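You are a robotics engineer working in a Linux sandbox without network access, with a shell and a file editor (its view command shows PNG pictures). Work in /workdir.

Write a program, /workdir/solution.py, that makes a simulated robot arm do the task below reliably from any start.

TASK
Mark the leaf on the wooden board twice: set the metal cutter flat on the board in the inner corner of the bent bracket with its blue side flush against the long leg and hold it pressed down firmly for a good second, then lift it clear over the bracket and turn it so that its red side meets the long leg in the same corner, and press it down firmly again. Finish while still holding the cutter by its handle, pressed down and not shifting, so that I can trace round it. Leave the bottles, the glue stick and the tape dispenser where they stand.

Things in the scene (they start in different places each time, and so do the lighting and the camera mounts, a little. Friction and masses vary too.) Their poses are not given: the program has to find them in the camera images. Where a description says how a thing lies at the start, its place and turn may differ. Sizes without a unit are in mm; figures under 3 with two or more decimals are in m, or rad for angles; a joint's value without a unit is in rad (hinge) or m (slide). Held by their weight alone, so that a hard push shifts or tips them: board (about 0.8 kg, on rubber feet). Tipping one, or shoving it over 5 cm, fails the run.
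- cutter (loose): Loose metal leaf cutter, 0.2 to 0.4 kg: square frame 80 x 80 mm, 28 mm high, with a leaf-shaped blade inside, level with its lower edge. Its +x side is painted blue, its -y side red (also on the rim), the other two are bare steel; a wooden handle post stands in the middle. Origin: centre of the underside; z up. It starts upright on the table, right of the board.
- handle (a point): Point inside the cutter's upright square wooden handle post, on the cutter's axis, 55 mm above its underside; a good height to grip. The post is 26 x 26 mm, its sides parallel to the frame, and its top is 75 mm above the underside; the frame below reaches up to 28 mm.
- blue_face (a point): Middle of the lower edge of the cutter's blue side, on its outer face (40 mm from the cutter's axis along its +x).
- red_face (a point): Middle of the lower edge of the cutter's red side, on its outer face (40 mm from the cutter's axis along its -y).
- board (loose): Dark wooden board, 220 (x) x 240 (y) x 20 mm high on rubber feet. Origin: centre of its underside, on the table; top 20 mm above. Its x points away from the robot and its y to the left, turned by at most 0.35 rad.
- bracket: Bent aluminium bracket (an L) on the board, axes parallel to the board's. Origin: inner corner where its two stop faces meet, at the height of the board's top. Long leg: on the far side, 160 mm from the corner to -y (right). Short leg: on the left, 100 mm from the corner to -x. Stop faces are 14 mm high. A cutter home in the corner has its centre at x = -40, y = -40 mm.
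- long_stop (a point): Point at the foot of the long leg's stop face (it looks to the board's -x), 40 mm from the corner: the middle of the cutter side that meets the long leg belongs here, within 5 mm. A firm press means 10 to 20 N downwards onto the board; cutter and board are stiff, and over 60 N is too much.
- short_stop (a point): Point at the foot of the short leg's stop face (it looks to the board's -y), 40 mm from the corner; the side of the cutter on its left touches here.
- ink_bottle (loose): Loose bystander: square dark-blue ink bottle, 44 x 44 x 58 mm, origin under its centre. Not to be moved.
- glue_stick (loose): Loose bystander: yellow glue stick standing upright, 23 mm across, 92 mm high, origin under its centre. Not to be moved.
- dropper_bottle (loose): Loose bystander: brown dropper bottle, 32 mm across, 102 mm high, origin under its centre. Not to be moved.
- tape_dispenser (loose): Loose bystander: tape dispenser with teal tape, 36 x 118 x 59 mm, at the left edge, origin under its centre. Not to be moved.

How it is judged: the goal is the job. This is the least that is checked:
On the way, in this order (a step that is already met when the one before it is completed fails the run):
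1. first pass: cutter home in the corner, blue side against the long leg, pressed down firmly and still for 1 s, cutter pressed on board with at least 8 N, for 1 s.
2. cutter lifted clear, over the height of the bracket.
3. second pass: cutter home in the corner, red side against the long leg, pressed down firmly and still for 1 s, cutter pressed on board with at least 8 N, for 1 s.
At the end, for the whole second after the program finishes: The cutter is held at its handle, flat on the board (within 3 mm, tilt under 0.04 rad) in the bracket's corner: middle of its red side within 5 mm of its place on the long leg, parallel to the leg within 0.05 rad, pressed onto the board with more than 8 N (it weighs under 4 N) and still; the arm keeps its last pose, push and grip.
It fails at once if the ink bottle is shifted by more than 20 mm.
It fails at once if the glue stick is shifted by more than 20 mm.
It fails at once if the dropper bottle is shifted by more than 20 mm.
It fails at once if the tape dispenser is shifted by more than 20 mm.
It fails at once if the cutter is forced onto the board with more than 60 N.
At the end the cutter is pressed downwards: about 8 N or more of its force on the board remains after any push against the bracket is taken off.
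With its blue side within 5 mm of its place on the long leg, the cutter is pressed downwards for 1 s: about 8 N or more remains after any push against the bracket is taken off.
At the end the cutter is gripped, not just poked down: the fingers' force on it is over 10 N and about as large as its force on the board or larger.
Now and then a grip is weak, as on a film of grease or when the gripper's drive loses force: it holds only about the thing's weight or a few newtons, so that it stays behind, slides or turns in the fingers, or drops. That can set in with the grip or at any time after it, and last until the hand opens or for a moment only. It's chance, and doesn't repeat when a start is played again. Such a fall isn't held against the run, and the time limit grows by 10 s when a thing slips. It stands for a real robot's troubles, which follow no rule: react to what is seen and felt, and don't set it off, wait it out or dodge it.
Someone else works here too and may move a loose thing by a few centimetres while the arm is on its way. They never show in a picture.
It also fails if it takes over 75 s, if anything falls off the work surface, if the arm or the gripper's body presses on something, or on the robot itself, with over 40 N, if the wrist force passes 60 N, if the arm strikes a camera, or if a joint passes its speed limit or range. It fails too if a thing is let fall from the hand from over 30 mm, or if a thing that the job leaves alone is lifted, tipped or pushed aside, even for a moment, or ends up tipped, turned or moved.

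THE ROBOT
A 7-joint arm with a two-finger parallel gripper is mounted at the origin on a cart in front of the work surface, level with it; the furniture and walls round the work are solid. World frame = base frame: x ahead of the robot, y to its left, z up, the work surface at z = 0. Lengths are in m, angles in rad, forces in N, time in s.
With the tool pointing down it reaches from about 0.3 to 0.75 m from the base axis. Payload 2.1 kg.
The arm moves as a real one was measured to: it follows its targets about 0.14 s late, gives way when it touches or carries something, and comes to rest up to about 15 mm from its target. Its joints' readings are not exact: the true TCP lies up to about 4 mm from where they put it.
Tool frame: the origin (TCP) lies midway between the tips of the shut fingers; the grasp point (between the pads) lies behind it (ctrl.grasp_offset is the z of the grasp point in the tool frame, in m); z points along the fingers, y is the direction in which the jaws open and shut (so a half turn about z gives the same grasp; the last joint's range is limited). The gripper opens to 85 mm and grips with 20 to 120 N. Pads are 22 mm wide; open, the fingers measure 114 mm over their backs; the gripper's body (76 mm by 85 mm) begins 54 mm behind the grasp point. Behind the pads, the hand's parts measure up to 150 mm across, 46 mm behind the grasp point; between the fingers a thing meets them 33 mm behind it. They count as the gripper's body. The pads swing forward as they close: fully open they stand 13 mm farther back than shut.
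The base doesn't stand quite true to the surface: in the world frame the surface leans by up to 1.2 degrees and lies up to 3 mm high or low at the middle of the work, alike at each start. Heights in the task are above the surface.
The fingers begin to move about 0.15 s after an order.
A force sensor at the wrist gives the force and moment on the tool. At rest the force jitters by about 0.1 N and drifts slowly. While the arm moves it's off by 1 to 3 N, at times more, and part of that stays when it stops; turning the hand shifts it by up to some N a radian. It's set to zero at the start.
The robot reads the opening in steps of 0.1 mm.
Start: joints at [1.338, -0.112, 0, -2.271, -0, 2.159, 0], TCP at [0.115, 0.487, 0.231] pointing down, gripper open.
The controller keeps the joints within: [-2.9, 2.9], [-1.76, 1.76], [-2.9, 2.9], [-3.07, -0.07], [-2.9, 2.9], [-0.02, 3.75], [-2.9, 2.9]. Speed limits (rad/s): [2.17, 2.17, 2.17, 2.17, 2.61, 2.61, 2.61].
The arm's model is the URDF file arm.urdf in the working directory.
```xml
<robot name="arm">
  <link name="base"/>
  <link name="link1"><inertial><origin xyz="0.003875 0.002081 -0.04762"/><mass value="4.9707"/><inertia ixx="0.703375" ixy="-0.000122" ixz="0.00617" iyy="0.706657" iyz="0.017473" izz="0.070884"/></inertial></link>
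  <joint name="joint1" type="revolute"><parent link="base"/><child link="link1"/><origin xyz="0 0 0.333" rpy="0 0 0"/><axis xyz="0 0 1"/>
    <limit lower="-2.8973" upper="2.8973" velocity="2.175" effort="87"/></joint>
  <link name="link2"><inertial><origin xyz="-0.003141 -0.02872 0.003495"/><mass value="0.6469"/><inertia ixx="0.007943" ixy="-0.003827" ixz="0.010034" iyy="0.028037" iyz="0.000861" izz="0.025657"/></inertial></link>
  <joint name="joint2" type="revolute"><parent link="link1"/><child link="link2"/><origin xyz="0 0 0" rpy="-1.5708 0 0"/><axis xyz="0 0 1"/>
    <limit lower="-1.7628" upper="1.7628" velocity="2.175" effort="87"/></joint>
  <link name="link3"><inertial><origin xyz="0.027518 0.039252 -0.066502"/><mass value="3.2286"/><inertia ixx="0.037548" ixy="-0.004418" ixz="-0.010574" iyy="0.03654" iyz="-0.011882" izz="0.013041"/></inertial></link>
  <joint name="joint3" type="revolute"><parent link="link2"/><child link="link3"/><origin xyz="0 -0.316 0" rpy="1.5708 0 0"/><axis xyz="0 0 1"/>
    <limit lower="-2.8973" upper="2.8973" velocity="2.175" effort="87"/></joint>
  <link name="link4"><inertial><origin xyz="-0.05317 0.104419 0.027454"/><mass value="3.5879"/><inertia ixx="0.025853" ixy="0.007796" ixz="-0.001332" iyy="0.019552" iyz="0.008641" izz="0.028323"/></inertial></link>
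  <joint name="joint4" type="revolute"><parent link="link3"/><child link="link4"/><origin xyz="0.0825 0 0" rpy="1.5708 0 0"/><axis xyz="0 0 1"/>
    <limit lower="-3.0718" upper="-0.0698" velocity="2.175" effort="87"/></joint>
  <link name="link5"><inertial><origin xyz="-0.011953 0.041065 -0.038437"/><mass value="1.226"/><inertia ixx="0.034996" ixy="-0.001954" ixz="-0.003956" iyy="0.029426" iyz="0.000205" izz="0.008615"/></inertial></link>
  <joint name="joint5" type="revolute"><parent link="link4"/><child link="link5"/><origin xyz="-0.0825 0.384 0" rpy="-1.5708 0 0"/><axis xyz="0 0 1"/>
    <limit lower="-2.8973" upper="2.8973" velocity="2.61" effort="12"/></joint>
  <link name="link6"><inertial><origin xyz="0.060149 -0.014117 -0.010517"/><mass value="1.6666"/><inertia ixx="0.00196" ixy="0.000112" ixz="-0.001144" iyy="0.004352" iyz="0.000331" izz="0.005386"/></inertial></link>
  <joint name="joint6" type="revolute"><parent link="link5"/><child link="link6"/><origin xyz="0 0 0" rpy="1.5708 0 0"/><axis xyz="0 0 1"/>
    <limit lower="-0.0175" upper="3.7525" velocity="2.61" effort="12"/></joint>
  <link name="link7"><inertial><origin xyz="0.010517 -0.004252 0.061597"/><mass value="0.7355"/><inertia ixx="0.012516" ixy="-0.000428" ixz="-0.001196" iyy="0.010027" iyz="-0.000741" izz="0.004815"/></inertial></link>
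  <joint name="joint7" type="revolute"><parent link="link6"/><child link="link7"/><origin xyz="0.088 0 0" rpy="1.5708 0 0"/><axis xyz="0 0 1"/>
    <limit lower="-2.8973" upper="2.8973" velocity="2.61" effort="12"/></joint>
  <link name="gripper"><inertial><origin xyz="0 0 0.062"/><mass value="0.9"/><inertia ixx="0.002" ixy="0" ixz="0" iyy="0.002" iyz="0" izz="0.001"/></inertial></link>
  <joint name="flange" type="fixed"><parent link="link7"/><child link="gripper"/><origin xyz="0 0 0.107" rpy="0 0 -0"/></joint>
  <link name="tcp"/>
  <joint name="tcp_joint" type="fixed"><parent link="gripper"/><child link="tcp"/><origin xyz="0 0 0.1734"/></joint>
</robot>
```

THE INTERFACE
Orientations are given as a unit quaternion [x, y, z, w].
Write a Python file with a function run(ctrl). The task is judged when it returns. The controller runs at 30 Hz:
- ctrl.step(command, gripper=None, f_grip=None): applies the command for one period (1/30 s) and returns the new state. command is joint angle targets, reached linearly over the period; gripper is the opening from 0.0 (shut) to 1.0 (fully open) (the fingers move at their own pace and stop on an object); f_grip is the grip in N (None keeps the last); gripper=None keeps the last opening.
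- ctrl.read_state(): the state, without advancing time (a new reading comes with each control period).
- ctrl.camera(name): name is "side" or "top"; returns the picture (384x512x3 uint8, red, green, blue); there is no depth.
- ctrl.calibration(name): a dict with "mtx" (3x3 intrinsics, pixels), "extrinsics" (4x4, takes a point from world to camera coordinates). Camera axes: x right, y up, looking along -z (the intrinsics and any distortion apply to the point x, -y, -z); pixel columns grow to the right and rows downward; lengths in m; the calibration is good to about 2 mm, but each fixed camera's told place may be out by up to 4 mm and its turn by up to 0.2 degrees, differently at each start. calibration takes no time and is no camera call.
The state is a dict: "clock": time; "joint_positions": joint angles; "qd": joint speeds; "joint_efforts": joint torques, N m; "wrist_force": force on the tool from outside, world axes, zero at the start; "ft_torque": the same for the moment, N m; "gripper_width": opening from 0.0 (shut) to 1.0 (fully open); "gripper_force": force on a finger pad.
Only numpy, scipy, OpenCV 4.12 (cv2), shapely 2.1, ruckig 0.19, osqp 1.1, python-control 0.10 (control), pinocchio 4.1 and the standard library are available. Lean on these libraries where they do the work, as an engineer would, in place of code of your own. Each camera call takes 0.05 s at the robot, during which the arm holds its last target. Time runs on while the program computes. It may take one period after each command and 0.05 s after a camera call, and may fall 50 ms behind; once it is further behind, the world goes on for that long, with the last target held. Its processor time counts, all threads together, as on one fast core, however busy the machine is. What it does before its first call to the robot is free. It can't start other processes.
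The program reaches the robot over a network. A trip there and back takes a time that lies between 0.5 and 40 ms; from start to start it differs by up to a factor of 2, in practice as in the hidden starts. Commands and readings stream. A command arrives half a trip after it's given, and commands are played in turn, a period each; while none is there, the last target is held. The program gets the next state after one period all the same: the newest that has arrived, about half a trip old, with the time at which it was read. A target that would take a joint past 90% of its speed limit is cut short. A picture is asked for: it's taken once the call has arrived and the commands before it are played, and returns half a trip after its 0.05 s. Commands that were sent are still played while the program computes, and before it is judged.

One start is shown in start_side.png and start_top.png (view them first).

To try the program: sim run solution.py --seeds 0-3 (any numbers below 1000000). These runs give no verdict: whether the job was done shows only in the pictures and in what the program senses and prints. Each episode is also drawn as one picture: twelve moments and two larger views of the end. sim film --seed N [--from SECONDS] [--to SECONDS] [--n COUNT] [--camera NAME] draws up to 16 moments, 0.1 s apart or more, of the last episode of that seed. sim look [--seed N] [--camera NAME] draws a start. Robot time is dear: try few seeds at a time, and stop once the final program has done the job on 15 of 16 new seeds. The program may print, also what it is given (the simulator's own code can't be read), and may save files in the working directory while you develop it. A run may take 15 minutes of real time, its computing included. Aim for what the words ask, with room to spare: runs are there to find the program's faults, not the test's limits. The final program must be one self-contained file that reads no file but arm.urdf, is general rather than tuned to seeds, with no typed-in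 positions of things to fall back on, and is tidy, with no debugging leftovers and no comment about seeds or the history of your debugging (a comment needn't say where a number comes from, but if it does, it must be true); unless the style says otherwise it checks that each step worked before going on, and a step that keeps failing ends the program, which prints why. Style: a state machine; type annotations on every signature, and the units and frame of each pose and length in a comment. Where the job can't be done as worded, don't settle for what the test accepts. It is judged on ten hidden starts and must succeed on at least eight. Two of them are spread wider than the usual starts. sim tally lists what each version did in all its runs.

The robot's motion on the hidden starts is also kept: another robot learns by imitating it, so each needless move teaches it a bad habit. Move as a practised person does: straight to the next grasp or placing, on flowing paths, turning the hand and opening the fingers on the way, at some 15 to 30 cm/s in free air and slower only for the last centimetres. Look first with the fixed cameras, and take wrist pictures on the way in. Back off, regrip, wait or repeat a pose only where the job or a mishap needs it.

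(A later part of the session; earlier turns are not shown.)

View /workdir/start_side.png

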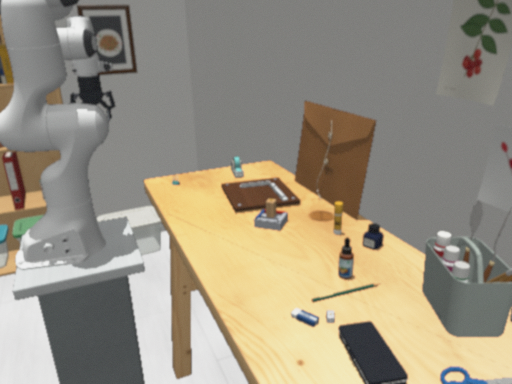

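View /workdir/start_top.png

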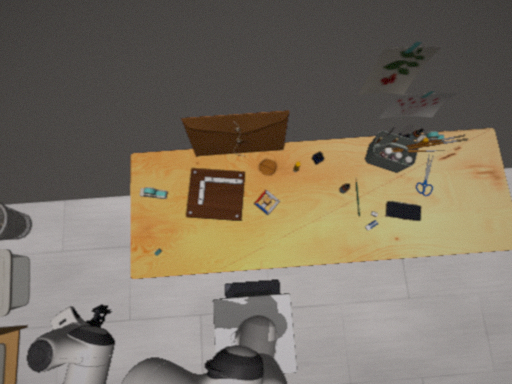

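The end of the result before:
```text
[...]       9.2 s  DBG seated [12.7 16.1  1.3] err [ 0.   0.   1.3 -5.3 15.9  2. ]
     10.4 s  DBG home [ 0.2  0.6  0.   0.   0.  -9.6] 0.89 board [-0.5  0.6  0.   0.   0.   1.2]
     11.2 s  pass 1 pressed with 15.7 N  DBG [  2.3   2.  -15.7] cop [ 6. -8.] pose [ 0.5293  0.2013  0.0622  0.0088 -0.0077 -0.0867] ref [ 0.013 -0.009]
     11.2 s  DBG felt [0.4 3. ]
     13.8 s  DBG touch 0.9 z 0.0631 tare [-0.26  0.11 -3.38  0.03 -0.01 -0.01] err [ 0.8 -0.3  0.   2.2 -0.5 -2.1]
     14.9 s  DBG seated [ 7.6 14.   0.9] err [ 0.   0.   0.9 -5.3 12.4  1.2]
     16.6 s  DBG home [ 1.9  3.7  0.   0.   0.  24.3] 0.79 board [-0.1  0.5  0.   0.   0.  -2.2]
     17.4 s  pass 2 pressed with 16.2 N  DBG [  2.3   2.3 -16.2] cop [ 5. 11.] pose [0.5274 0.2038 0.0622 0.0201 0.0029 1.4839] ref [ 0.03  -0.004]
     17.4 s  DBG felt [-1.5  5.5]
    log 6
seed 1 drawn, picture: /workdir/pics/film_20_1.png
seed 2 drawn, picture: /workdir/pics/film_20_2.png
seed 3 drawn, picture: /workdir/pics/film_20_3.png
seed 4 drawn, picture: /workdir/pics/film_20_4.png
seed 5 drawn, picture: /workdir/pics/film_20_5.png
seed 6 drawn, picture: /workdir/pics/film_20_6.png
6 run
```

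```bash
cd /workdir; python masks.py 2; python pl.py 2 7 19; python id2.py 2 3 4 5
```

View /workdir/s.png

View /workdir/t.png

```text
2 fric/bias/arm/visc
[[ 1.08  1.5   0.    0.87  0.    0.35  0.4 ]
 [-0.51 -1.18  0.    0.44  0.    0.03 -0.  ]
 [-0.07  0.2   0.    0.11  0.    0.05  0.03]
 [-0.59  0.28  0.    0.04  0.    0.04 -0.05]]
3 fric/bias/arm/visc
[[ 1.05  1.54  0.    0.96  0.    0.19  0.41]
 [-0.4  -1.1   0.    0.43  0.    0.19  0.  ]
 [ 0.06  0.22  0.    0.1   0.    0.04  0.03]
 [-0.44  0.43  0.   -0.17  0.    0.08 -0.06]]
4 fric/bias/arm/visc
[[ 1.04  1.47  0.    0.91  0.    0.19  0.41]
 [-0.48 -1.17  0.    0.4   0.    0.19  0.  ]
 [ 0.06  0.28  0.    0.14  0.    0.05  0.03]
 [-0.57  0.41  0.   -0.09  0.    0.04 -0.06]]
5 fric/bias/arm/visc
[[ 1.05  1.47  0.    0.92  0.    0.34  0.4 ]
 [-0.57 -1.18  0.    0.45  0.    0.04 -0.  ]
 [-0.11  0.26  0.    0.1   0.    0.05  0.03]
 [-0.66  0.35  0.   -0.05  0.    0.1  -0.06]]
```

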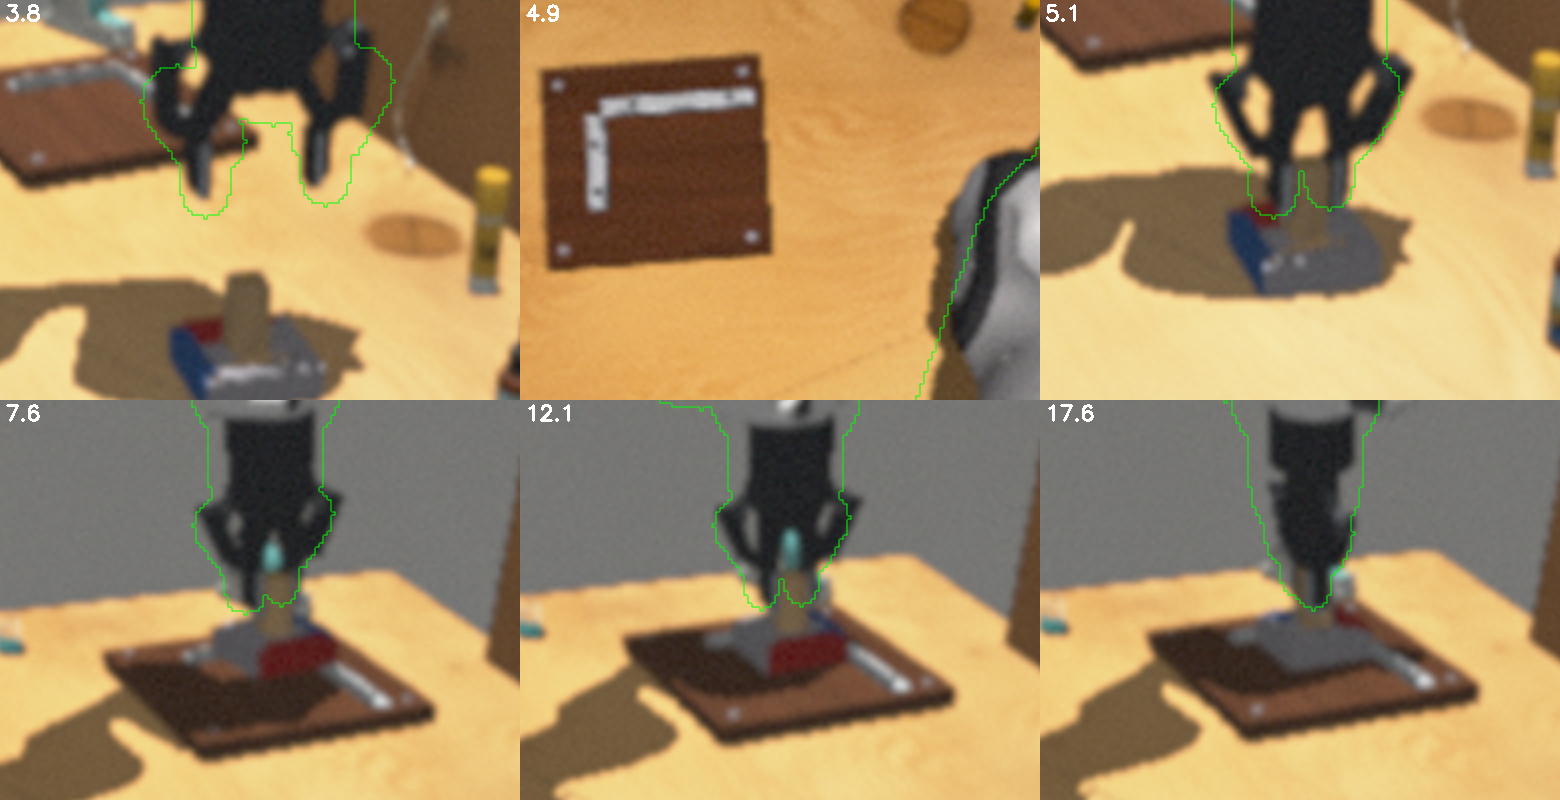

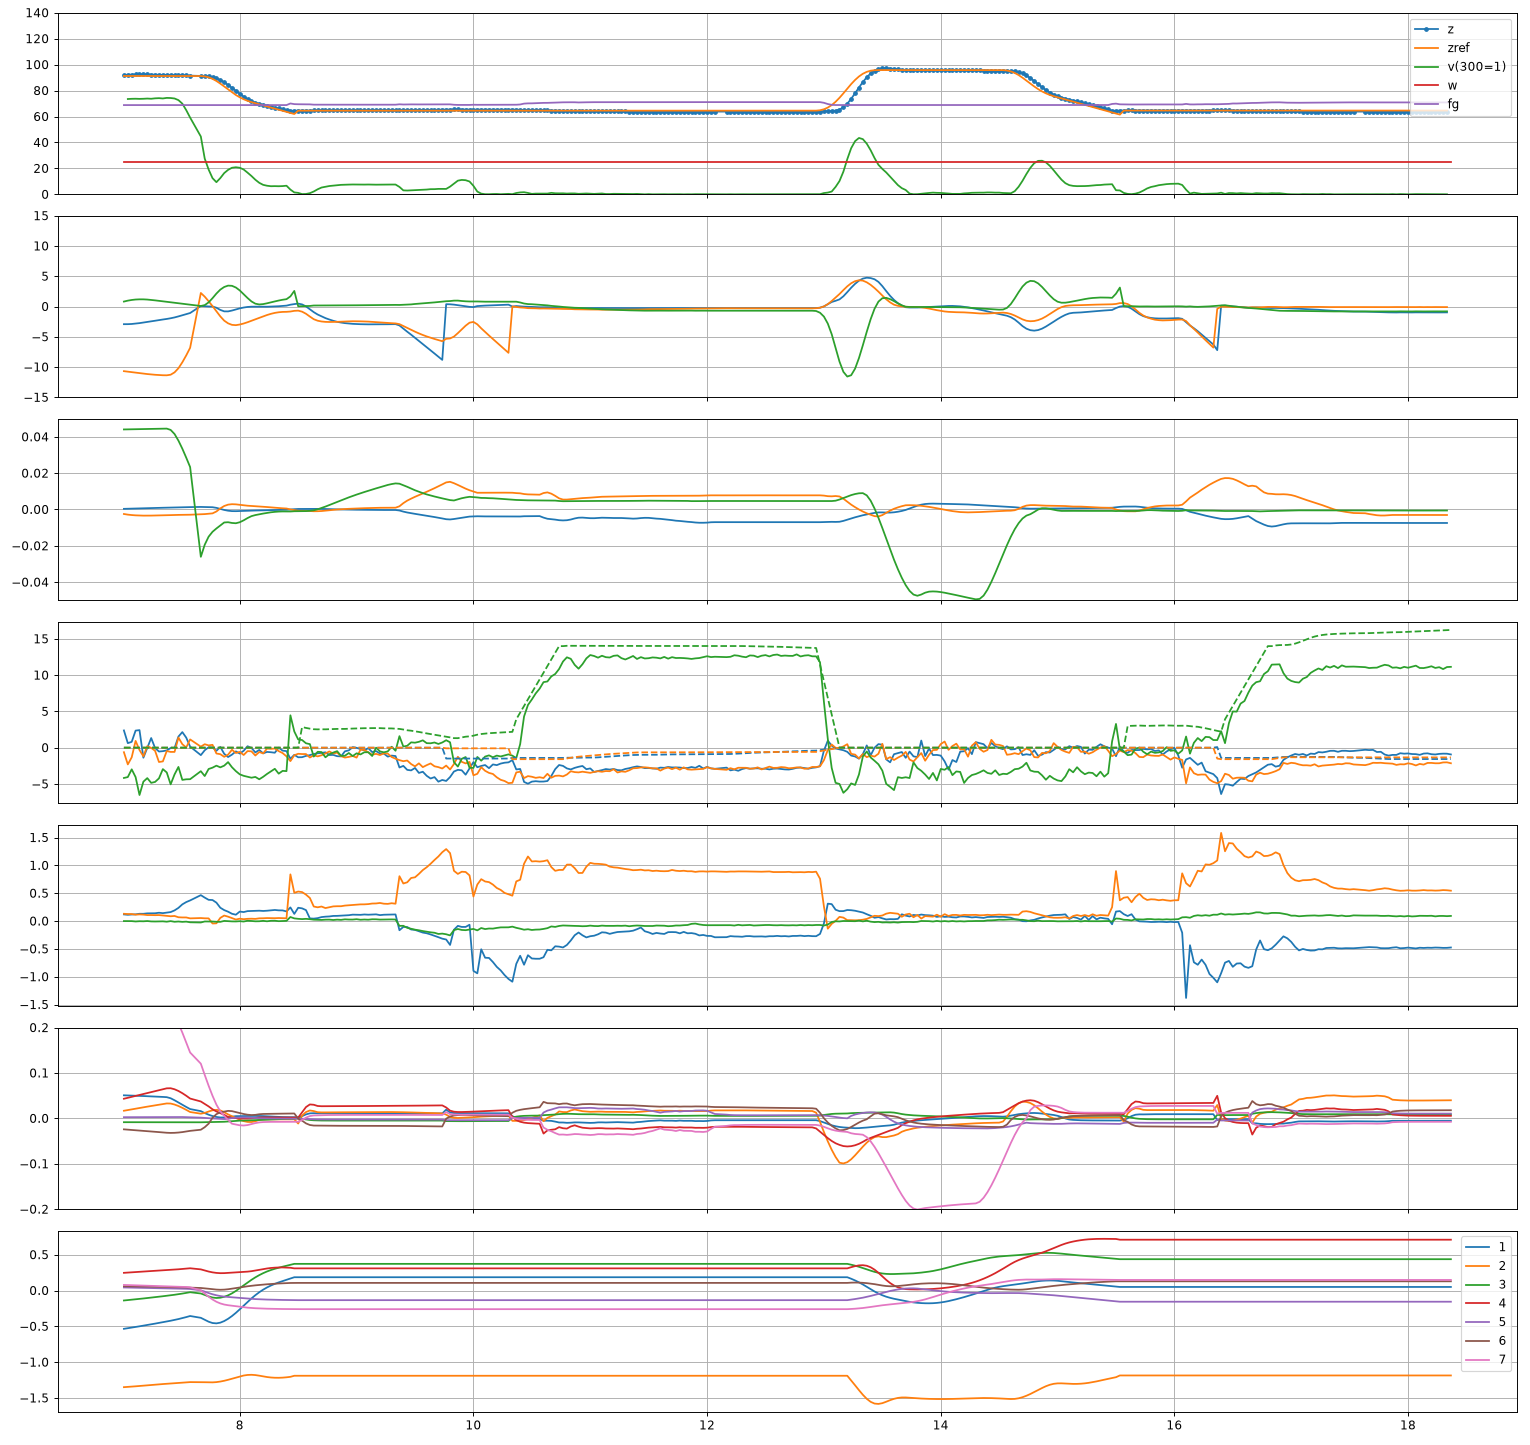

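```bash
cd /workdir; cat > al.py <<'E'
import sys,pickle,numpy as np,cv2,solution as S,pinocchio as pin
np.set_printoptions(precision=2,suppress=True,linewidth=200)
M=pin.buildModelFromUrdf('arm.urdf')
for n,t in ((4,2.6),(2,2.9)):
    L,I=pickle.load(open(f'data/r{n:03d}.pkl','rb'));p=min(L,key=lambda l:abs(l['clock']-t))['pose'];g=[l for l in L if l['gripper_force']>5][0]['pose'];print(p[:3]-g[:3])
for n in range(1,8):
    L,I=pickle.load(open(f'data/r{n:03d}.pkl','rb'))
    class C:
        grasp_offset=-.0187
        def read_state(s):return I[0][3]
        def camera(s,k):return I[k=='side'][1]
        def calibration(s,k):return I[k=='side'][2]
    j=S.Job(C(),M);j.report=lambda t:0;j.survey();a=j.arm;out=[]
    for k,ps in ((2,None),(-2,0),(-1,1)):
        nm,im,cal,st=I[k]
        if k==-2 and n==7: nm,im,cal,st=I[6]
        a.state=st;v=S.View(nm,im,cal,a.capsules())
        if ps is not None:j.passes=ps
        g=j.cutter.pose if ps is None else j.home()
        out.append(np.array([S.search(v,j.cutter.shape,g,(.04,.04) if ps is None else (.015,.015),[q*np.pi/2])[1] for q in range(4)]))
    print(n,*out)
E
python al.py
```

```text
[-0.07  0.13  0.1 ]
[-0.09  0.24  0.12]
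1 [0.92 0.37 0.35 0.43] [ 0.9  -0.05 -0.01 -0.17] [ 0.75  0.72  0.67 -0.05]
2 [0.84 0.53 0.26 0.52] [ 0.87 -0.02  0.15 -0.11] [ 0.71  0.55  0.42 -0.11]
3 [0.89 0.58 0.55 0.27] [ 0.81 -0.05  0.11 -0.23] [0.43 0.34 0.24 0.07]
4 [0.93 0.37 0.35 0.45] [ 0.87 -0.17 -0.12 -0.17] [ 0.74  0.59  0.54 -0.06]
5 [0.92 0.34 0.32 0.48] [ 0.88 -0.11 -0.08 -0.21] [ 0.8   0.62  0.6  -0.01]
6 [0.93 0.31 0.45 0.54] [ 0.89 -0.16  0.   -0.19] [0.78 0.61 0.55 0.04]
7 [0.92 0.46 0.29 0.38] [ 0.87 -0.18 -0.04 -0.08] [0.75 0.56 0.52 0.14]
```

```bash
cd /workdir; python - <<'E'
s=open('solution.py').read()
def R(a,b):
    global s
    assert s.count(a)==1,a
    s=s.replace(a,b)
def B(a,b,new):
    global s
    i=s.index(a);j=s.index(b,i);s=s[:i]+new+s[j:]
R('''Units are m, rad, N, N m and s. Positions, poses, forces and moments are in the world (base) frame
unless a comment names another frame. Picture coordinates are pixels (column, row).''','''Units are m, rad, N, N m and s. Positions, poses, forces and moments are in the table frame unless a
comment names another: that is the robot's base frame, turned by the work surface's slight lean so
that the surface is z = 0. Picture coordinates are pixels (column, row).''')
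s=s.replace("m, world)","m, table frame)").replace("world axes","table axes").replace("# m, world","# m, table frame").replace("rad, world","rad, table frame").replace("in m, world","in m, table frame")
R("# Sizes of the things","TABLE_IN_BASE = pin.exp3(np.array([0.0095, 0.0, 0.0]))  # the surface's lean (rad), found by touch\n\n# Sizes of the things")
R('''        extrinsics, intrinsics = np.asarray(calibration["extrinsics"]), np.asarray(calibration["mtx"])
''','''        intrinsics = np.asarray(calibration["mtx"])
        extrinsics = np.asarray(calibration["extrinsics"]) @ pin.SE3(TABLE_IN_BASE, np.zeros(3)).homogeneous
''')
R('''        self.ctrl, self.model, self.data''','''        model.jointPlacements[1] = pin.SE3(TABLE_IN_BASE.T, np.zeros(3)) * model.jointPlacements[1]
        self.ctrl, self.model, self.data''')
R('''np.r_[self.state["wrist_force"], self.state["ft_torque"]])''','''(np.array([self.state["wrist_force"], self.state["ft_torque"]]) @ TABLE_IN_BASE).ravel())''')
R("[1.05, 1.35, 0.55, 0.75, 0.85, 0.35, 0.38]","[1.05, 1.45, 0.55, 0.9, 0.85, 0.35, 0.4]")
R("[0.0, -0.8, 0.0, 0.3, 0.0, 0.0, 0.0]","[0.0, -1.1, 0.0, 0.4, 0.0, 0.0, 0.0]")
R("CARRY_HEIGHT = 0.032","CARRY_HEIGHT = 0.036")
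R("GRIP_FORCE = 70.0  # N\n","GRIP_FORCE = 70.0  # N\nCUTTER_WEIGHT = 3.0  # N, the middle of its range\n")
B("    def find(self, view","def find_cutter",'''    def find(self, view: View, guess: Array, reach: float, turns: Sequence[float] = ()) -> tuple[Array, float]:
        """Its pose and match within `reach` (m) of `guess`, at that height. The `turns` (rad) are
        tried as well unless it is plainly still at `guess`."""
        bias = self.bias[view.name]
        pose, score = search(view, self.shape, guess + bias, (reach, reach), [0.0])
        rounds = 3
        if len(turns) and (score < GOOD_MATCH or np.linalg.norm((pose - guess - bias)[:2]) > 0.008):
            pose, _ = search(view, self.shape, guess + bias, (reach, reach), turns, stride=2)
            pose, score = search(view, self.shape, pose, (0.01, 0.01), [0.0])
            rounds = 6
        return refine([view], self.shape, pose, rounds=rounds)[0] - bias, score


''')
R("BLUR = 0.7  # pixels, the cameras' blur\n","BLUR = 0.7  # pixels, the cameras' blur\nFAIR_MATCH, GOOD_MATCH = 0.5, 0.7  # correlation of a drawing with the picture\nALL_TURNS = np.linspace(-np.pi, np.pi, 24, endpoint=False)  # rad\n")
R('''    turns = np.linspace(-np.pi, np.pi, 24, endpoint=False)
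''','')
R("axis=1) / 2, turns, stride=2)","axis=1) / 2, ALL_TURNS, stride=2)")
R("(0.02, 0.02), turns)","(0.02, 0.02), ALL_TURNS)")
R("cutter_score) < 0.45","cutter_score) < FAIR_MATCH")
R('''        self.tare = np.zeros(6)''','''        self.lift_due = False  # the cutter has yet to be lifted clear between the passes
        self.tare = np.zeros(6)''')
R('''                raise Mishap("bumped into something", State.RELOCATE)''','''                raise Mishap("bumped into something", State.CARRY if holding else State.RELOCATE)''')
B("    def follow_board","    # ---- states",'''    def follow_board(self, view: View, cutter: Array) -> bool:
        """Whether the picture shows that the board has been moved; if so, its new pose is taken up.
        The cutter, at the pose `cutter`, may hide a part of it."""
        view.hide_shape(self.cutter.shape.at(cutter))
        pose, score = self.board.find(view, self.board.pose, 0.07, np.linspace(-0.24, 0.24, 7))
        change = pose - self.board.pose
        self.report(f"DBG board {view.name} {np.round(change[[0,1,5]]*1e3,1)} {score:.2f}")
        if score < FAIR_MATCH or (np.linalg.norm(change[:2]) < 0.010 and abs(change[YAW]) < 0.05):
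            return False
        self.report(f"the board has moved by {1000 * np.linalg.norm(change[:2]):.0f} mm")
        self.board.pose, self.felt = pose, np.zeros(6)
        return True

''')
R('''self.cutter.pose, 0.08, 0.5)''','''self.cutter.pose, 0.08, np.linspace(-0.5, 0.5, 5))''')
R('''        if score < 0.45:
            raise Mishap("the cutter is not where''','''        if score < 0.6:
            raise Mishap("the cutter is not where''')
B("    def grip(self)","    def contact(",'''    def grip(self) -> State:
        """Close on the handle and check the grip by width, force and picture."""
        arm = self.arm
        arm.opening = 0.0
        self.wait(0.2)
        self.tare = arm.wrench(4) - shift(z=CUTTER_WEIGHT)
        on_table = self.cutter.pose[Z] < BOARD_TOP / 2
        if on_table:  # the arm is not over the board
            self.follow_board(arm.look("top"), self.cutter.pose)
        widths = deque([np.inf], maxlen=8)
        for _ in self.ticks(1.5):
            arm.in_contact = arm.width < 2 * POST_HALF + 0.012
            widths.append(arm.width)
            if arm.state["gripper_force"] > 0.6 * GRIP_FORCE or np.ptp(widths) < 0.0005:
                break
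        self.report(f"DBG grip {arm.width:.4f} {arm.state['gripper_force']:.1f} err {np.round((arm.pose-arm.reference)*1e3,1)}")
        if abs(arm.width - 2 * POST_HALF) > 0.005:
            raise Mishap(f"closed to {1000 * arm.width:.0f} mm, not on the handle", State.RELOCATE)
        if arm.state["gripper_force"] < 0.4 * GRIP_FORCE:
            raise Mishap("the grip is weak", State.RELEASE)
        pose, score = self.cutter.find(arm.look("side"), self.cutter.pose, 0.03)
        self.report(f"DBG inhand {np.round((pose-self.cutter_in_hand())[:2]*1e3,1)} moved {np.round((pose-self.cutter.pose)[[0,1,5]]*1e3,1)} {score:.2f}")
        if score > GOOD_MATCH and np.linalg.norm((pose - self.cutter_in_hand())[:2]) > OFF_CENTRE:
            raise Mishap("the handle is gripped off centre", State.RELEASE)
        self.rest_z = arm.pose[Z] + BOARD_TOP - self.cutter.pose[Z]
        arm.weight = CUTTER_WEIGHT

        away = self.cutter.pose - self.home()
        nearly_home = np.linalg.norm(away[:2]) < 0.035 and abs(wrap(away[YAW])) < 0.1 and np.abs(away[Z:YAW]).max() < 0.003
        return State.SEAT if nearly_home and not self.lift_due else State.CARRY

    def carry(self) -> State:
        """Lift the cutter over the bracket and turn it on the way to the corner."""
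        arm = self.arm
        start, gap = arm.goal, LANDING_GAPS[self.passes] + self.extra_gap
        over = self.placing_pose(start, self.hand_turn, max(gap, self.passes * TURNING_GAP)) + self.felt
        way = (over - start) * [1, 1, 0, 1, 1, 1]
        rise = max(self.rest_z + CARRY_HEIGHT - start[Z], 0.015)
        lifted = arm.add(shift(z=rise), duration=0.45 + 4 * rise)
        from_afar = np.linalg.norm(way[:2]) > 0.05
        if from_afar:
            bow = self.detour(start, over, 0.115)
            arm.add(way, 0.55 * lifted, travel_time(way) + np.linalg.norm(bow), bow=bow)
        else:  # out of the corner while lifting; the turn starts above the stop faces
            arm.add(way * [1, 1, 0, 0, 0, 0], duration=lifted + 0.2)
            arm.add(way * [0, 0, 0, 1, 1, 1], 0.7 * lifted)
        push = arm.push
        for time in self.ticks(lifted):
            arm.push, arm.in_contact = push * max(1 - time / 0.2, 0.0), time < 0.3
            self.check_hold()
        self.glide(arm.time_left - 0.3, holding=True)
        if from_afar or self.extra_gap or self.passes == 0:
            self.follow_board(arm.look("side"), self.cutter_in_hand())
        return State.LAND

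    def land(self) -> State:
        """Set the cutter down just short of the corner, and judge by the height what it has met."""
        arm = self.arm
        landing = self.placing_pose(arm.goal, self.hand_turn, LANDING_GAPS[self.passes] + self.extra_gap) + self.felt
        aside = (landing - arm.goal) * [1, 1, 0, 1, 1, 1]
        delay = arm.add(aside, duration=max(travel_time(aside), 0.6)) - 0.6
        arm.add(shift(z=self.rest_z + 0.021 - arm.goal[Z]), delay, 0.55)
        arm.add(shift(z=-0.045), delay, 0.045 / LAND_SPEED + 0.2, (0.2, 0.2))
        stalled = 0
        for time in self.ticks(arm.time_left):
            self.check_hold()
            load = arm.wrench(3)[Z] - arm.earlier_wrench()[Z]
            stalled = stalled + 1 if time > delay + 0.35 and arm.drift(1)[Z] > -0.3 * LAND_SPEED else 0
            if load > (TOUCH_FORCE if stalled >= 2 else 0.6 * BUMP_FORCE) or stalled >= 10:
                break
        self.tare = arm.earlier_wrench()
        arm.stop(np.r_[arm.reference[:2], arm.pose[Z], arm.reference[3:]])
        arm.in_contact = True

        early = arm.pose[Z] - self.rest_z
        self.report(f"DBG touch {early*1e3:.1f} stalled {stalled} tare {np.round(self.tare,2)} err {np.round((arm.pose-arm.reference)*1e3,1)}")
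        if early > 0.008:
            held = self.cutter_in_hand()
            seen, _ = self.cutter.find(arm.look("side"), shift(*held[:2], BOARD_TOP, held[YAW]), 0.05)
            if not self.extra_gap and np.linalg.norm((seen - held)[:2]) > 0.018:
                self.extra_gap = 0.012
                raise Mishap("set down on the bracket", State.CARRY)
            raise Mishap("the cutter has slid down in the fingers", State.RELEASE)
        if early < -0.007:
            raise Mishap("the fingers have slid down the handle", State.RELEASE)
        self.rest_z, self.lift_due = arm.pose[Z], False
        return State.SEAT

''')
R("WRIST_RANGE = 2.6","OFF_CENTRE = 0.013  # m between the handle's axis and the hand's, beyond which it is gripped afresh\nWRIST_RANGE = 2.6")
R("    SEAT = auto()","    LAND = auto()\n    SEAT = auto()")
R("State.CARRY: self.carry, State.SEAT: self.seat, State.PRESS: self.press,","State.CARRY: self.carry, State.LAND: self.land, State.SEAT: self.seat, State.PRESS: self.press,")
R('''    def glide(''','''    def wait(self, duration: float) -> None:
        """Run the arm for `duration` s without watching for anything."""
        for _ in self.ticks(duration):
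            pass

    def glide(''')
R('''        self.rest_z, self.extra_gap = arm.pose[Z], 0.0
''','''        self.rest_z, self.extra_gap, self.lift_due = arm.pose[Z], 0.0, True
''')
B("    def check_home","def run(ctrl",'''    def check_home(self) -> None:
        """See in the side picture that the corner that was felt is the bracket's. Cutter and bracket
        merge in that picture, so only a gross error shows."""
        side = self.arm.look("side")
        seen, score = self.cutter.find(side, self.home(), 0.04)
        self.report(f"DBG home {np.round((seen-self.home())[[0,1,5]]*1e3,1)} {score:.2f}")
        if self.follow_board(side, self.cutter_in_hand()):
            raise Mishap("the board is not where the cutter was lined up", State.SEAT)
        if score > GOOD_MATCH and np.linalg.norm((seen - self.home())[:2]) > 0.02:
            raise Mishap("the cutter is not in the corner", State.RELEASE)

    def release(self) -> State:
        """Let go of the standing cutter and put the fingers round the handle afresh."""
        arm = self.arm
        held = self.cutter_in_hand()
        self.let_go(0.05)
        on_board = Polygon(self.board.shape.at(self.board.pose)[4, :, :2]).contains(Point(held[:2]))
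        below = shift(*held[:2], BOARD_TOP * on_board, held[YAW])
        seen, score = self.cutter.find(arm.look("side"), below, 0.05)
        self.report(f"DBG release {np.round((seen-below)[[0,1,5]]*1e3,1)} {score:.2f}")
        if score < FAIR_MATCH or np.linalg.norm((seen - below)[:2]) > OFF_CENTRE or abs(wrap(seen[YAW] - below[YAW])) > 0.2:
            return State.RELOCATE
        self.cutter.pose = below
        self.glide(arm.add(shift(*below[:2], below[Z] + self.tcp_height, arm.pose[YAW]) - arm.goal, duration=0.5))
        return State.GRIP

    def let_go(self, opening: float) -> None:
        """Stop pushing and open the fingers to `opening` (m)."""
        arm = self.arm
        if arm.in_contact:
            arm.stop(arm.pose)
        push, arm.weight = arm.push, 0.0
        for time in self.ticks(0.4):
            arm.push, arm.opening = push * max(1 - time / 0.15, 0.0), opening
        arm.in_contact = False

    def relocate(self) -> State:
        """Rise clear and find the cutter again, from the side if it stands flat near the hand."""
        arm = self.arm
        self.let_go(APPROACH_OPENING)
        self.wait(arm.add(shift(z=max(BOARD_TOP + self.tcp_height + HOVER - arm.goal[Z], 0.0))))
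        side, near = arm.look("side"), self.cutter_in_hand()
        for level in (0.0, BOARD_TOP):
            pose, score = self.cutter.find(side, shift(*near[:2], level, near[YAW]), 0.12, ALL_TURNS)
            self.report(f"DBG spot {np.round(pose,4)} {score:.2f} {self.level_under(pose)}")
            if score > GOOD_MATCH and self.level_under(pose) == level:
                self.cutter.pose = pose
                return State.REACH
        return State.INSPECT

    def inspect(self) -> State:
        """Clear the top camera's view and find the cutter with both cameras; it may lie aslant."""
        arm = self.arm
        now = arm.goal
        bearing = np.arctan2(now[Y], now[X])
        swing = min(0.6, 1.2 - bearing)
        self.glide(arm.add(shift(0.45 * np.cos(bearing + swing), 0.45 * np.sin(bearing + swing), 0.2, now[YAW] + swing) - now))
        top, side = arm.look("top"), arm.look("side")
        rough, score = find_cutter(top, BOARD_TOP / 2)
        if score < FAIR_MATCH:
            raise Mishap("the cutter is not to be seen upright", State.INSPECT)
        rough = refine([top], self.cutter.shape, rough)[0]
        starts = [np.r_[top.point_at(top.project(rough[:3]), z), rough[3:]] - self.cutter.bias["top"]
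                  for z in (0.0, 0.013, 0.026)]
        fits = [refine([top, side], self.cutter.shape, start, SPATIAL, self.cutter.bias, rounds=10) for start in starts]
        pose = min(fits, key=lambda fit: fit[1])[0]
        self.report(f"DBG fits {score:.2f} {[(np.round(p,3).tolist(),round(e,1)) for p,e in fits]}")
        if np.linalg.norm(pose[LEAN_X:YAW]) < 0.08:
            pose[Z:YAW] = BOARD_TOP * (pose[Z] > BOARD_TOP / 2), 0.0, 0.0
        self.cutter.pose = pose
        self.follow_board(top, pose)
        return State.REACH


''')
R("    DONE = auto()","    INSPECT = auto()\n    DONE = auto()")
R("State.RELOCATE: self.relocate}","State.RELOCATE: self.relocate, State.INSPECT: self.inspect}")
R("from shapely import Polygon, box","from shapely import Point, Polygon, box")
R('''        start = arm.pose
        seated, load''','''        start = arm.pose
        arm.stop(np.r_[arm.reference[:2], self.rest_z, arm.reference[3:]])
        seated, load''')
open('solution.py','w').write(s)
E
sim run dev.py --seeds 7-14
```

```text
seed 7: ran (18.02 s, 0.3 s of it while the program computed)
  peaks (forces smoothed over 0.04 s; joint_speed as a share of its limit): {'wrist_N': 14.28, 'joint_speed': 0.64}
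  printed:
      0.1 s  DBG scores 0.81 0.80
      0.1 s  DBG [ 0.4835  0.1091  0.02    0.      0.     -0.1907] [ 0.4695 -0.2035  0.      0.      0.     -0.9367] [-2.2  0.9  0.   0.   0.  24.8] [-2.4 -0.3  0.   0.   0.  -0.1]
      3.3 s  DBG hover [-0.7  1.4  0.   0.   0.  -8.6] 0.90
      4.4 s  DBG board top [-0.3 -0.7  0.8] 0.90
      4.6 s  DBG grip 0.0251 68.7 err [-0.2  0.6 -0.3 -1.8  1.1  0.1]
      4.7 s  DBG inhand [-1.5 -2.4] moved [-1.7 -2.  12.1] 0.92
      6.3 s  DBG board side [-0.2 -0.1 -0.8] 0.79
      7.4 s  DBG touch -0.2 stalled 2 tare [-0.29 -0.63 -1.94  0.05  0.1  -0.  ] err [ 1.  -0.7  0.  -0.2 -2.9  2.1]
      8.6 s  DBG seated [11.8 13.7  0.5] err [ 0.   0.   0.5 -1.7 10.4  0.1]
     10.1 s  DBG home [ -1.5  -8.5 -36.4] 0.88
     10.1 s  DBG board side [-2.6  0.5  7.5] 0.75
     10.9 s  pass 1 pressed with 14.8 N  DBG [  1.3   1.9 -14.8] cop [-2. -5.] pose [ 4.358e-01  7.750e-02  5.870e-02 -1.000e-04 -1.000e-04 -1.906e-01] ref [-0.005  0.001]
     10.9 s  DBG felt [-0.8  0.1]
     13.6 s  DBG touch 0.6 stalled 2 tare [ 0.01 -0.15 -2.26 -0.    0.   -0.  ] err [ 0.7 -1.4  0.  -1.2 -4.   1.3]
     14.5 s  DBG seated [ 9.9 11.4  0.2] err [ 0.   0.   0.2 -3.   9.6 -0.4]
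     15.9 s  DBG home [  1.3  -0.6 -25.4] 0.76
     15.9 s  DBG board side [-0.9  0.1  4.2] 0.75
     16.7 s  pass 2 pressed with 14.3 N  DBG [  1.6   2.2 -14.3] cop [ 4. -6.] pose [0.4361 0.0771 0.0588 0.0066 0.0025 1.38  ] ref [0.01  0.003]
     16.7 s  DBG felt [-0.5 -0.3]
    log 9
seed 8: ran (18.9 s, 0.26 s of it while the program computed)
  peaks (forces smoothed over 0.04 s; joint_speed as a share of its limit): {'wrist_N': 13.82, 'joint_speed': 0.63}; upsets: ['cutter was moved 16 mm at 3.3 s']
  printed:
      0.1 s  DBG scores 0.79 0.78
      0.1 s  DBG [0.4962 0.1166 0.02   0.     0.     0.2006] [ 0.5624 -0.2772  0.      0.      0.      0.4361] [ 0.5 -4.1  0.   0.   0.  -0.9] [ 1.2 -7.3  0.   0.   0.  -0.2]
      3.7 s  DBG hover [ 8.3 13.7  0.   0.   0.  17.5] 0.84
      3.7 s  the cutter has moved by 16 mm
      4.8 s  DBG board top [-0.1 -0.2 -0.7] 0.94
      5.0 s  DBG grip 0.0251 68.6 err [ 0.1  0.9 -0.5 -1.3  1.   2.1]
      5.0 s  DBG inhand [ 3.1 -2.3] moved [ 3.2 -1.5 15.6] 0.87
      7.0 s  DBG board side [ 0.1 -0.4 -2. ] 0.79
      8.1 s  DBG touch -0.6 stalled 2 tare [-0.14  1.33 -1.94  0.04  0.09 -0.01] err [ 1.4 -1.   0.  -0.2 -2.4  1.9]
      9.5 s  DBG seated [ 8.  20.3  0.1] err [ 0.   0.   0.1 -0.7  3.9  2.5]
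     10.8 s  DBG home [-0.7  3.8 41.6] 0.87
     10.8 s  DBG board side [-0.8  1.   4.7] 0.71
     11.6 s  pass 1 pressed with 14.8 N  DBG [  1.9   0.9 -14.8] cop [ 2. -6.] pose [0.4598 0.0747 0.0583 0.0012 0.0032 0.2026] ref [-0.003  0.   ]
     11.6 s  DBG felt [-5.2  5.3]
     14.3 s  DBG touch 0.4 stalled 2 tare [ 0.39  0.48 -2.27  0.   -0.03  0.  ] err [ 1.  -1.3  0.  -0.2 -3.7 -1.5]
     15.4 s  DBG seated [12.6  9.1  0.1] err [ 0.   0.   0.1 -1.3  7.9  0.4]
     16.8 s  DBG home [  0.3  -0.4 -14.3] 0.83
     16.8 s  DBG board side [ 0.3  1.8 -1.9] 0.71
     17.6 s  pass 2 pressed with 14.7 N  DBG [  1.9   2.2 -14.7] cop [2. 2.] pose [0.463  0.0729 0.0583 0.0031 0.0031 1.773 ] ref [0.01  0.004]
     17.6 s  DBG felt [-2.   3.5]
    log 10
seed 9: ran (18.57 s, 0.21 s of it while the program computed)
  peaks (forces smoothed over 0.04 s; joint_speed as a share of its limit): {'wrist_N': 12.59, 'joint_speed': 0.78}; upsets: ['cutter was moved 22 mm at 3.0 s']
  printed:
      0.1 s  DBG scores 0.83 0.83
      0.1 s  DBG [0.5712 0.1829 0.02   0.     0.     0.1916] [ 0.5411 -0.203   0.      0.      0.      2.693 ] [ -5.5  -1.9   0.    0.    0.  -25.9] [-7.2  0.6  0.   0.   0.  -1.6]
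      3.5 s  DBG hover [-18.8 -11.1   0.    0.    0.    7.4] 0.81
      3.5 s  the cutter has moved by 22 mm
      4.5 s  DBG board top [-0.1 -0.1 -0.2] 0.95
      4.7 s  DBG grip 0.0251 68.5 err [-0.   0.8  0.3 -2.1 -0.   1.7]
      4.8 s  DBG inhand [ 1.6 -0.7] moved [ 1.5 -0.  -8.8] 0.78
      7.0 s  DBG board side [-0.2  0.   1.4] 0.81
      8.1 s  DBG touch 0.4 stalled 2 tare [-0.97  0.02 -3.69  0.15  0.05  0.01] err [ 1.1 -0.5  0.  -0.2 -1.2  0.6]
      9.3 s  DBG seated [10.2 14.6  0.4] err [ 0.   0.   0.4 -3.3 12.9 14.3]
     10.5 s  DBG home [ 2.5  5.6 28.2] 0.82
     10.5 s  DBG board side [ 0.1 -0.  -1.4] 0.74
     11.3 s  pass 1 pressed with 14.6 N  DBG [  0.9   0.9 -14.6] cop [ -9. -10.] pose [ 0.5371  0.136   0.0595  0.0052  0.0067 -1.3657] ref [-0.003  0.009]
     11.3 s  DBG felt [-2.5  0. ]
     14.0 s  DBG touch 0.6 stalled 2 tare [-0.37 -0.2  -3.71  0.03  0.07  0.01] err [ 0.2 -0.9  0.   1.6 -2.5 -2.5]
     15.0 s  DBG seated [10.6 10.9 -0. ] err [ 0.   0.  -0.  -3.6 11.3  0.5]
     16.5 s  DBG home [ 1.9  3.  68.4] 0.80
     16.5 s  DBG board side [-0.  -0.1 -0.5] 0.74
     17.3 s  pass 2 pressed with 14.9 N  DBG [  1.5   2.4 -14.9] cop [-7. 10.] pose [ 0.5371  0.1358  0.0595 -0.0018  0.0046  0.1932] ref [0.008 0.006]
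     17.3 s  DBG felt [-2.5 -0.2]
    log 11
seed 10: ran (17.95 s, 0.19 s of it while the program computed)
  peaks (forces smoothed over 0.04 s; joint_speed as a share of its limit): {'wrist_N': 12.92, 'joint_speed': 0.82}
  printed:
      0.1 s  DBG scores 0.75 0.84
      0.1 s  DBG [ 0.5694  0.0412  0.02    0.      0.     -0.247 ] [ 0.431  -0.2004  0.      0.      0.      1.4093] [  0.7   3.7   0.    0.    0.  -10.5] [-0.6  4.1  0.   0.   0.   0.6]
      3.2 s  DBG hover [ 0.1 -0.   0.   0.   0.   1.1] 0.89
      4.3 s  DBG board top [-0.3 -0.6 -2.8] 0.86
      4.5 s  DBG grip 0.0251 68.7 err [-0.   0.5  0.1 -1.8 -0.  -0.5]
      4.6 s  DBG inhand [1.6 2.7] moved [1.5 3.1 8.8] 0.81
      6.3 s  DBG board side [-0.4  0.8  6.6] 0.80
      7.3 s  DBG touch 0.3 stalled 2 tare [ 0.45 -0.21 -3.05  0.16  0.03 -0.01] err [ 1.  -0.6  0.  -0.7 -1.3  1.8]
      8.6 s  DBG seated [11.9 14.   0.3] err [ 0.   0.   0.3 -0.3 14.1  7. ]
     10.0 s  DBG home [  0.4  -0.5 -11.2] 0.76
     10.0 s  DBG board side [0.6 1.  0.8] 0.71
     10.8 s  pass 1 pressed with 14.8 N  DBG [  1.4   1.7 -14.8] cop [0. 1.] pose [ 5.2090e-01  1.2900e-02  5.9300e-02 -3.0000e-04  6.5000e-03 -1.8106e+00] ref [0.   0.01]
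     10.8 s  DBG felt [0.1 0.7]
     13.4 s  DBG touch 0.1 stalled 0 tare [ 0.55  0.2  -3.14  0.06  0.09 -0.  ] err [-1.  -1.5  0.  -1.  -1.1 -1. ]
     14.4 s  DBG seated [10.5 11.   0.7] err [ 0.   0.   0.7 -0.8 11.4 -1.8]
     15.9 s  DBG home [2.2 1.8 4.5] 0.77
     15.9 s  DBG board side [ 2.   1.3 -0.1] 0.78
     16.6 s  pass 2 pressed with 14.9 N  DBG [  1.4   0.9 -14.9] cop [ -7. -10.] pose [ 0.5206  0.0125  0.0593 -0.0008 -0.0015 -0.2483] ref [-0.002 -0.001]
     16.6 s  DBG felt [-0.3  0.3]
    log 8
seed 11: ran (18.51 s, 0.22 s of it while the program computed)
  peaks (forces smoothed over 0.04 s; joint_speed as a share of its limit): {'wrist_N': 13.35, 'joint_speed': 0.63}
  printed:
      0.1 s  DBG scores 0.77 0.85
      0.1 s  DBG [ 0.5161  0.0408  0.02    0.      0.     -0.3318] [ 0.5325 -0.2882  0.      0.      0.     -1.0149] [ 6.9  6.2  0.   0.   0.  28.5] [4.  5.9 0.  0.  0.  0.8]
      3.6 s  DBG hover [0.  0.1 0.  0.  0.  1.5] 0.93
      4.7 s  DBG board top [ 0.  -0.1 -0. ] 0.95
      4.9 s  DBG grip 0.0251 68.7 err [ 0.4  0.6 -0.1 -2.2  0.4 -0.1]
      5.0 s  DBG inhand [-3.4 -2.8] moved [-3.1 -2.3  7.9] 0.93
      6.7 s  DBG board side [-0.  -0.1 -0.9] 0.80
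      7.8 s  DBG touch -0.5 stalled 0 tare [-0.49  0.31 -2.93  0.07  0.09  0.  ] err [ 0.7 -1.   0.  -0.8 -0.6 -0.7]
      9.1 s  DBG seated [13.2 16.4  0.7] err [ 0.   0.   0.7 -0.4 10.   4.1]
     10.5 s  DBG home [ -1.6   2.9 -46.4] 0.87
     10.5 s  DBG board side [ 0.  -0.  -1.4] 0.79
     11.3 s  pass 1 pressed with 14.6 N  DBG [  1.6   1.2 -14.6] cop [ 3. -2.] pose [ 4.665e-01  1.800e-02  5.860e-02 -1.000e-04 -4.000e-04 -3.282e-01] ref [-0.     0.003]
     11.3 s  DBG felt [1.2 2. ]
     14.0 s  DBG touch 0.5 stalled 2 tare [-0.22 -0.12 -2.41 -0.    0.01 -0.  ] err [ 0.5 -1.1  0.  -0.4 -3.4 -0.2]
     15.0 s  DBG seated [ 9.6 11.6  0.5] err [ 0.   0.   0.5 -0.3 14.2 -0.1]
     16.4 s  DBG home [ -1.9   3.1 -13. ] 0.77
     16.4 s  DBG board side [ 0.5 -0.2 -3. ] 0.78
     17.2 s  pass 2 pressed with 14.6 N  DBG [  1.8   2.3 -14.6] cop [ 8. -7.] pose [0.4669 0.0184 0.0586 0.0078 0.0024 1.2385] ref [0.008 0.003]
     17.2 s  DBG felt [1.6 2.4]
    log 13
seed 12: ran (17.74 s, 0.23 s of it while the program computed)
  peaks (forces smoothed over 0.04 s; joint_speed as a share of its limit): {'wrist_N': 13.52, 'joint_speed': 0.63}
  printed:
      0.1 s  DBG scores 0.78 0.81
      0.1 s  DBG [ 0.6426  0.1132  0.02    0.      0.     -0.2303] [ 0.4022 -0.2083  0.      0.      0.      0.3099] [-2.1 -0.9  0.   0.   0.  -8. ] [-5.6 -0.2  0.   0.   0.   7.2]
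      3.2 s  DBG hover [-0.6  0.3  0.   0.   0.  24.1] 0.91
      4.2 s  DBG board top [-0.1 -0.1 -0.4] 0.96
      4.4 s  DBG grip 0.0251 68.7 err [ 0.1  0.9  0.  -1.5  0.2  1. ]
      4.5 s  DBG inhand [-1.9 -1. ] moved [-1.7 -0.3 29.5] 0.90
      6.3 s  DBG board side [-0.1  1.   1.8] 0.79
      7.4 s  DBG touch 0.5 stalled 2 tare [ 0.33  0.44 -2.01  0.15  0.03  0.01] err [ 0.8  0.   0.   1.7 -0.8  2.8]
      8.7 s  DBG seated [12.7 16.4  0.6] err [ 0.   0.   0.6 -0.  16.3  2.1]
     10.1 s  DBG home [ -3.   -1.7 -18.3] 0.87
     10.1 s  DBG board side [-0.6  1.6 12.5] 0.74
     10.9 s  pass 1 pressed with 14.9 N  DBG [  1.5   1.7 -14.9] cop [ 2. -8.] pose [ 0.595   0.0867  0.0596  0.      0.0032 -1.7979] ref [-0.004  0.005]
     10.9 s  DBG felt [0.4 3.3]
     13.6 s  DBG touch 0.3 stalled 2 tare [-0.16  0.37 -2.31  0.05  0.08  0.02] err [-0.1 -1.6  0.  -0.8 -2.4  0.1]
     14.5 s  DBG seated [7.7 9.1 0.8] err [ 0.   0.   0.8 -2.6 14.  -0.8]
     15.6 s  DBG home [ -1.3   0.8 -18.5] 0.76
     15.6 s  DBG board side [-0.9  1.6 14.4] 0.74
     16.4 s  pass 2 pressed with 14.3 N  DBG [  1.2   2.2 -14.3] cop [-3.  5.] pose [ 0.5914  0.0845  0.0596  0.0006 -0.0025 -0.2305] ref [ 0.008 -0.002]
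     16.4 s  DBG felt [-3.1  1.1]
    log 12
seed 13: ran (19.02 s, 0.22 s of it while the program computed)
  peaks (forces smoothed over 0.04 s; joint_speed as a share of its limit): {'wrist_N': 12.64, 'joint_speed': 0.64}; upsets: ['cutter was moved 32 mm at 2.9 s']
  printed:
      0.1 s  DBG scores 0.74 0.82
      0.1 s  DBG [ 0.631   0.2331  0.02    0.      0.     -0.168 ] [ 0.5522 -0.2877  0.      0.      0.     -2.7862] [-0.5 -0.4  0.   0.   0.  -7.4] [-3.   2.7  0.   0.   0.  -0.6]
      3.7 s  DBG hover [-16.9 -26.4   0.    0.    0.   -6.6] 0.87
      3.7 s  the cutter has moved by 31 mm
      4.7 s  DBG board top [-0.1 -0.2 -0.5] 0.94
      4.9 s  DBG grip 0.0251 68.7 err [ 0.2  1.2 -0.8 -0.2  1.3  0.9]
      5.0 s  DBG inhand [-0.4 -2. ] moved [-0.2 -0.9  3.2] 0.87
      7.5 s  DBG board side [-2.6  0.3  8.5] 0.82
      8.6 s  DBG touch 0.2 stalled 2 tare [ 0.58  0.52 -3.31  0.06  0.1  -0.02] err [ 1.4 -1.1  0.  -0.1 -1.8 -1.9]
      9.9 s  DBG seated [ 8.1 16.4  0.8] err [ 0.   0.   0.8 -5.2 12.7 -0.7]
     11.0 s  DBG home [-2.4  1.  16.4] 0.84
     11.0 s  DBG board side [-1.7  0.6  4. ] 0.73
     11.7 s  pass 1 pressed with 14.7 N  DBG [  1.2   2.2 -14.7] cop [  0. -12.] pose [ 0.5813  0.2029  0.0584  0.0032  0.0027 -0.1694] ref [-0.002  0.005]
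     11.7 s  DBG felt [-3.6  2.6]
     14.4 s  DBG touch 0.5 stalled 2 tare [ 0.25  0.05 -3.15 -0.02 -0.01  0.  ] err [ 0.3 -0.8  0.   2.3 -1.9 -0.8]
     15.5 s  DBG seated [11.  10.5  0.4] err [ 0.   0.   0.4 -4.6 13.5  0.9]
     16.9 s  DBG home [ 0.3  4.5 13.4] 0.77
     16.9 s  DBG board side [-0.3  0.3  1.3] 0.73
     17.7 s  pass 2 pressed with 14.8 N  DBG [  2.1   2.4 -14.8] cop [11. 12.] pose [5.8200e-01 2.0210e-01 5.8400e-02 4.0000e-04 5.3000e-03 1.4039e+00] ref [0.01  0.006]
     17.7 s  DBG felt [-2.9  1.8]
    log 14
seed 14: ran (24.78 s, 0.16 s of it while the program computed)
  peaks (forces smoothed over 0.04 s; joint_speed as a share of its limit): {'wrist_N': 12.53, 'joint_speed': 0.74}
  printed:
      0.1 s  DBG scores 0.80 0.85
      0.1 s  DBG [0.5541 0.2224 0.02   0.     0.     0.2537] [ 0.6214 -0.1779  0.      0.      0.     -3.021 ] [ -2.   -7.8   0.    0.    0.  -26.2] [-0.1 -6.3  0.   0.   0.  -7.3]
      3.5 s  DBG hover [-0.3  0.8  0.   0.   0.   2.5] 0.90
      4.5 s  DBG board top [ 0.3 -0.7 -1.5] 0.84
      4.7 s  DBG grip 0.0251 68.7 err [-0.2  0.2 -0.3 -3.2  0.8 -0.7]
      4.8 s  DBG inhand [1.1 1.8] moved [ 0.8  1.9 17.8] 0.91
      7.3 s  DBG board side [0.3 0.4 0.6] 0.77
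      8.4 s  DBG touch 0.3 stalled 2 tare [ 0.41  0.61 -3.17  0.14  0.06  0.  ] err [ 0.5 -0.4  0.   0.6 -2.2  0.4]
      9.6 s  DBG seated [13.3 12.9  0.2] err [ 0.   0.   0.2 -2.4  8.5  8.2]
     10.7 s  DBG home [ 2.4  3.7 54.1] 0.83
     10.7 s  DBG board side [ 0.8  0.7 -0.3] 0.70
     11.5 s  pass 1 pressed with 14.2 N  DBG [  1.    0.7 -14.2] cop [ -8. -13.] pose [ 0.5261  0.1732  0.0586  0.008   0.0048 -1.311 ] ref [-0.001  0.004]
     11.5 s  DBG felt [ 0.7 -0.4]
     14.2 s  DBG touch 0.8 stalled 2 tare [ 0.15  0.23 -3.29  0.02  0.07  0.  ] err [ 0.5 -1.   0.   1.9 -2.9 -3. ]
     17.2 s  SEAT: the corner was not felt
     17.6 s  DBG release [ -0.8  -4.5 -20.1] 0.63
     18.5 s  DBG grip 0.0251 68.7 err [ 1.1  1.2 -0.4  1.2 -1.1 -0.1]
     18.6 s  DBG inhand [-1.4 -4.6] moved [ -0.5  -3.5 -31.2] 0.56
     19.3 s  DBG board side [25.4 45.4 -4.5] 0.78
     19.3 s  the board has moved by 52 mm
     20.4 s  DBG touch -0.1 stalled 2 tare [ 0.23  0.36 -3.06  0.    0.07 -0.  ] err [ 0.8  1.   0.   0.4 -1.6 -3.6]
     21.6 s  DBG seated [12.2  9.8  0.7] err [ 0.   0.   0.7 -5.  10.4 -1. ]
     22.7 s  DBG home [ 1.9 -3.9 -1.7] 0.59
     22.7 s  DBG board side [ 1.1  0.1 -0.8] 0.72
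     23.5 s  pass 2 pressed with 13.5 N  DBG [  0.3   0.8 -13.5] cop [-15. -10.] pose [ 0.5533  0.2203  0.0584  0.0029 -0.0031  0.2492] ref [0.011 0.005]
     23.5 s  DBG felt [2.6 1.1]
    log 15
seed 7 drawn, picture: /workdir/pics/film_28_7.png
seed 8 drawn, picture: /workdir/pics/film_28_8.png
seed 9 drawn, picture: /workdir/pics/film_28_9.png
seed 10 drawn, picture: /workdir/pics/film_28_10.png
seed 11 drawn, picture: /workdir/pics/film_28_11.png
seed 12 drawn, picture: /workdir/pics/film_28_12.png
seed 13 drawn, picture: /workdir/pics/film_28_13.png
seed 14 drawn, picture: /workdir/pics/film_28_14.png
8 run
```

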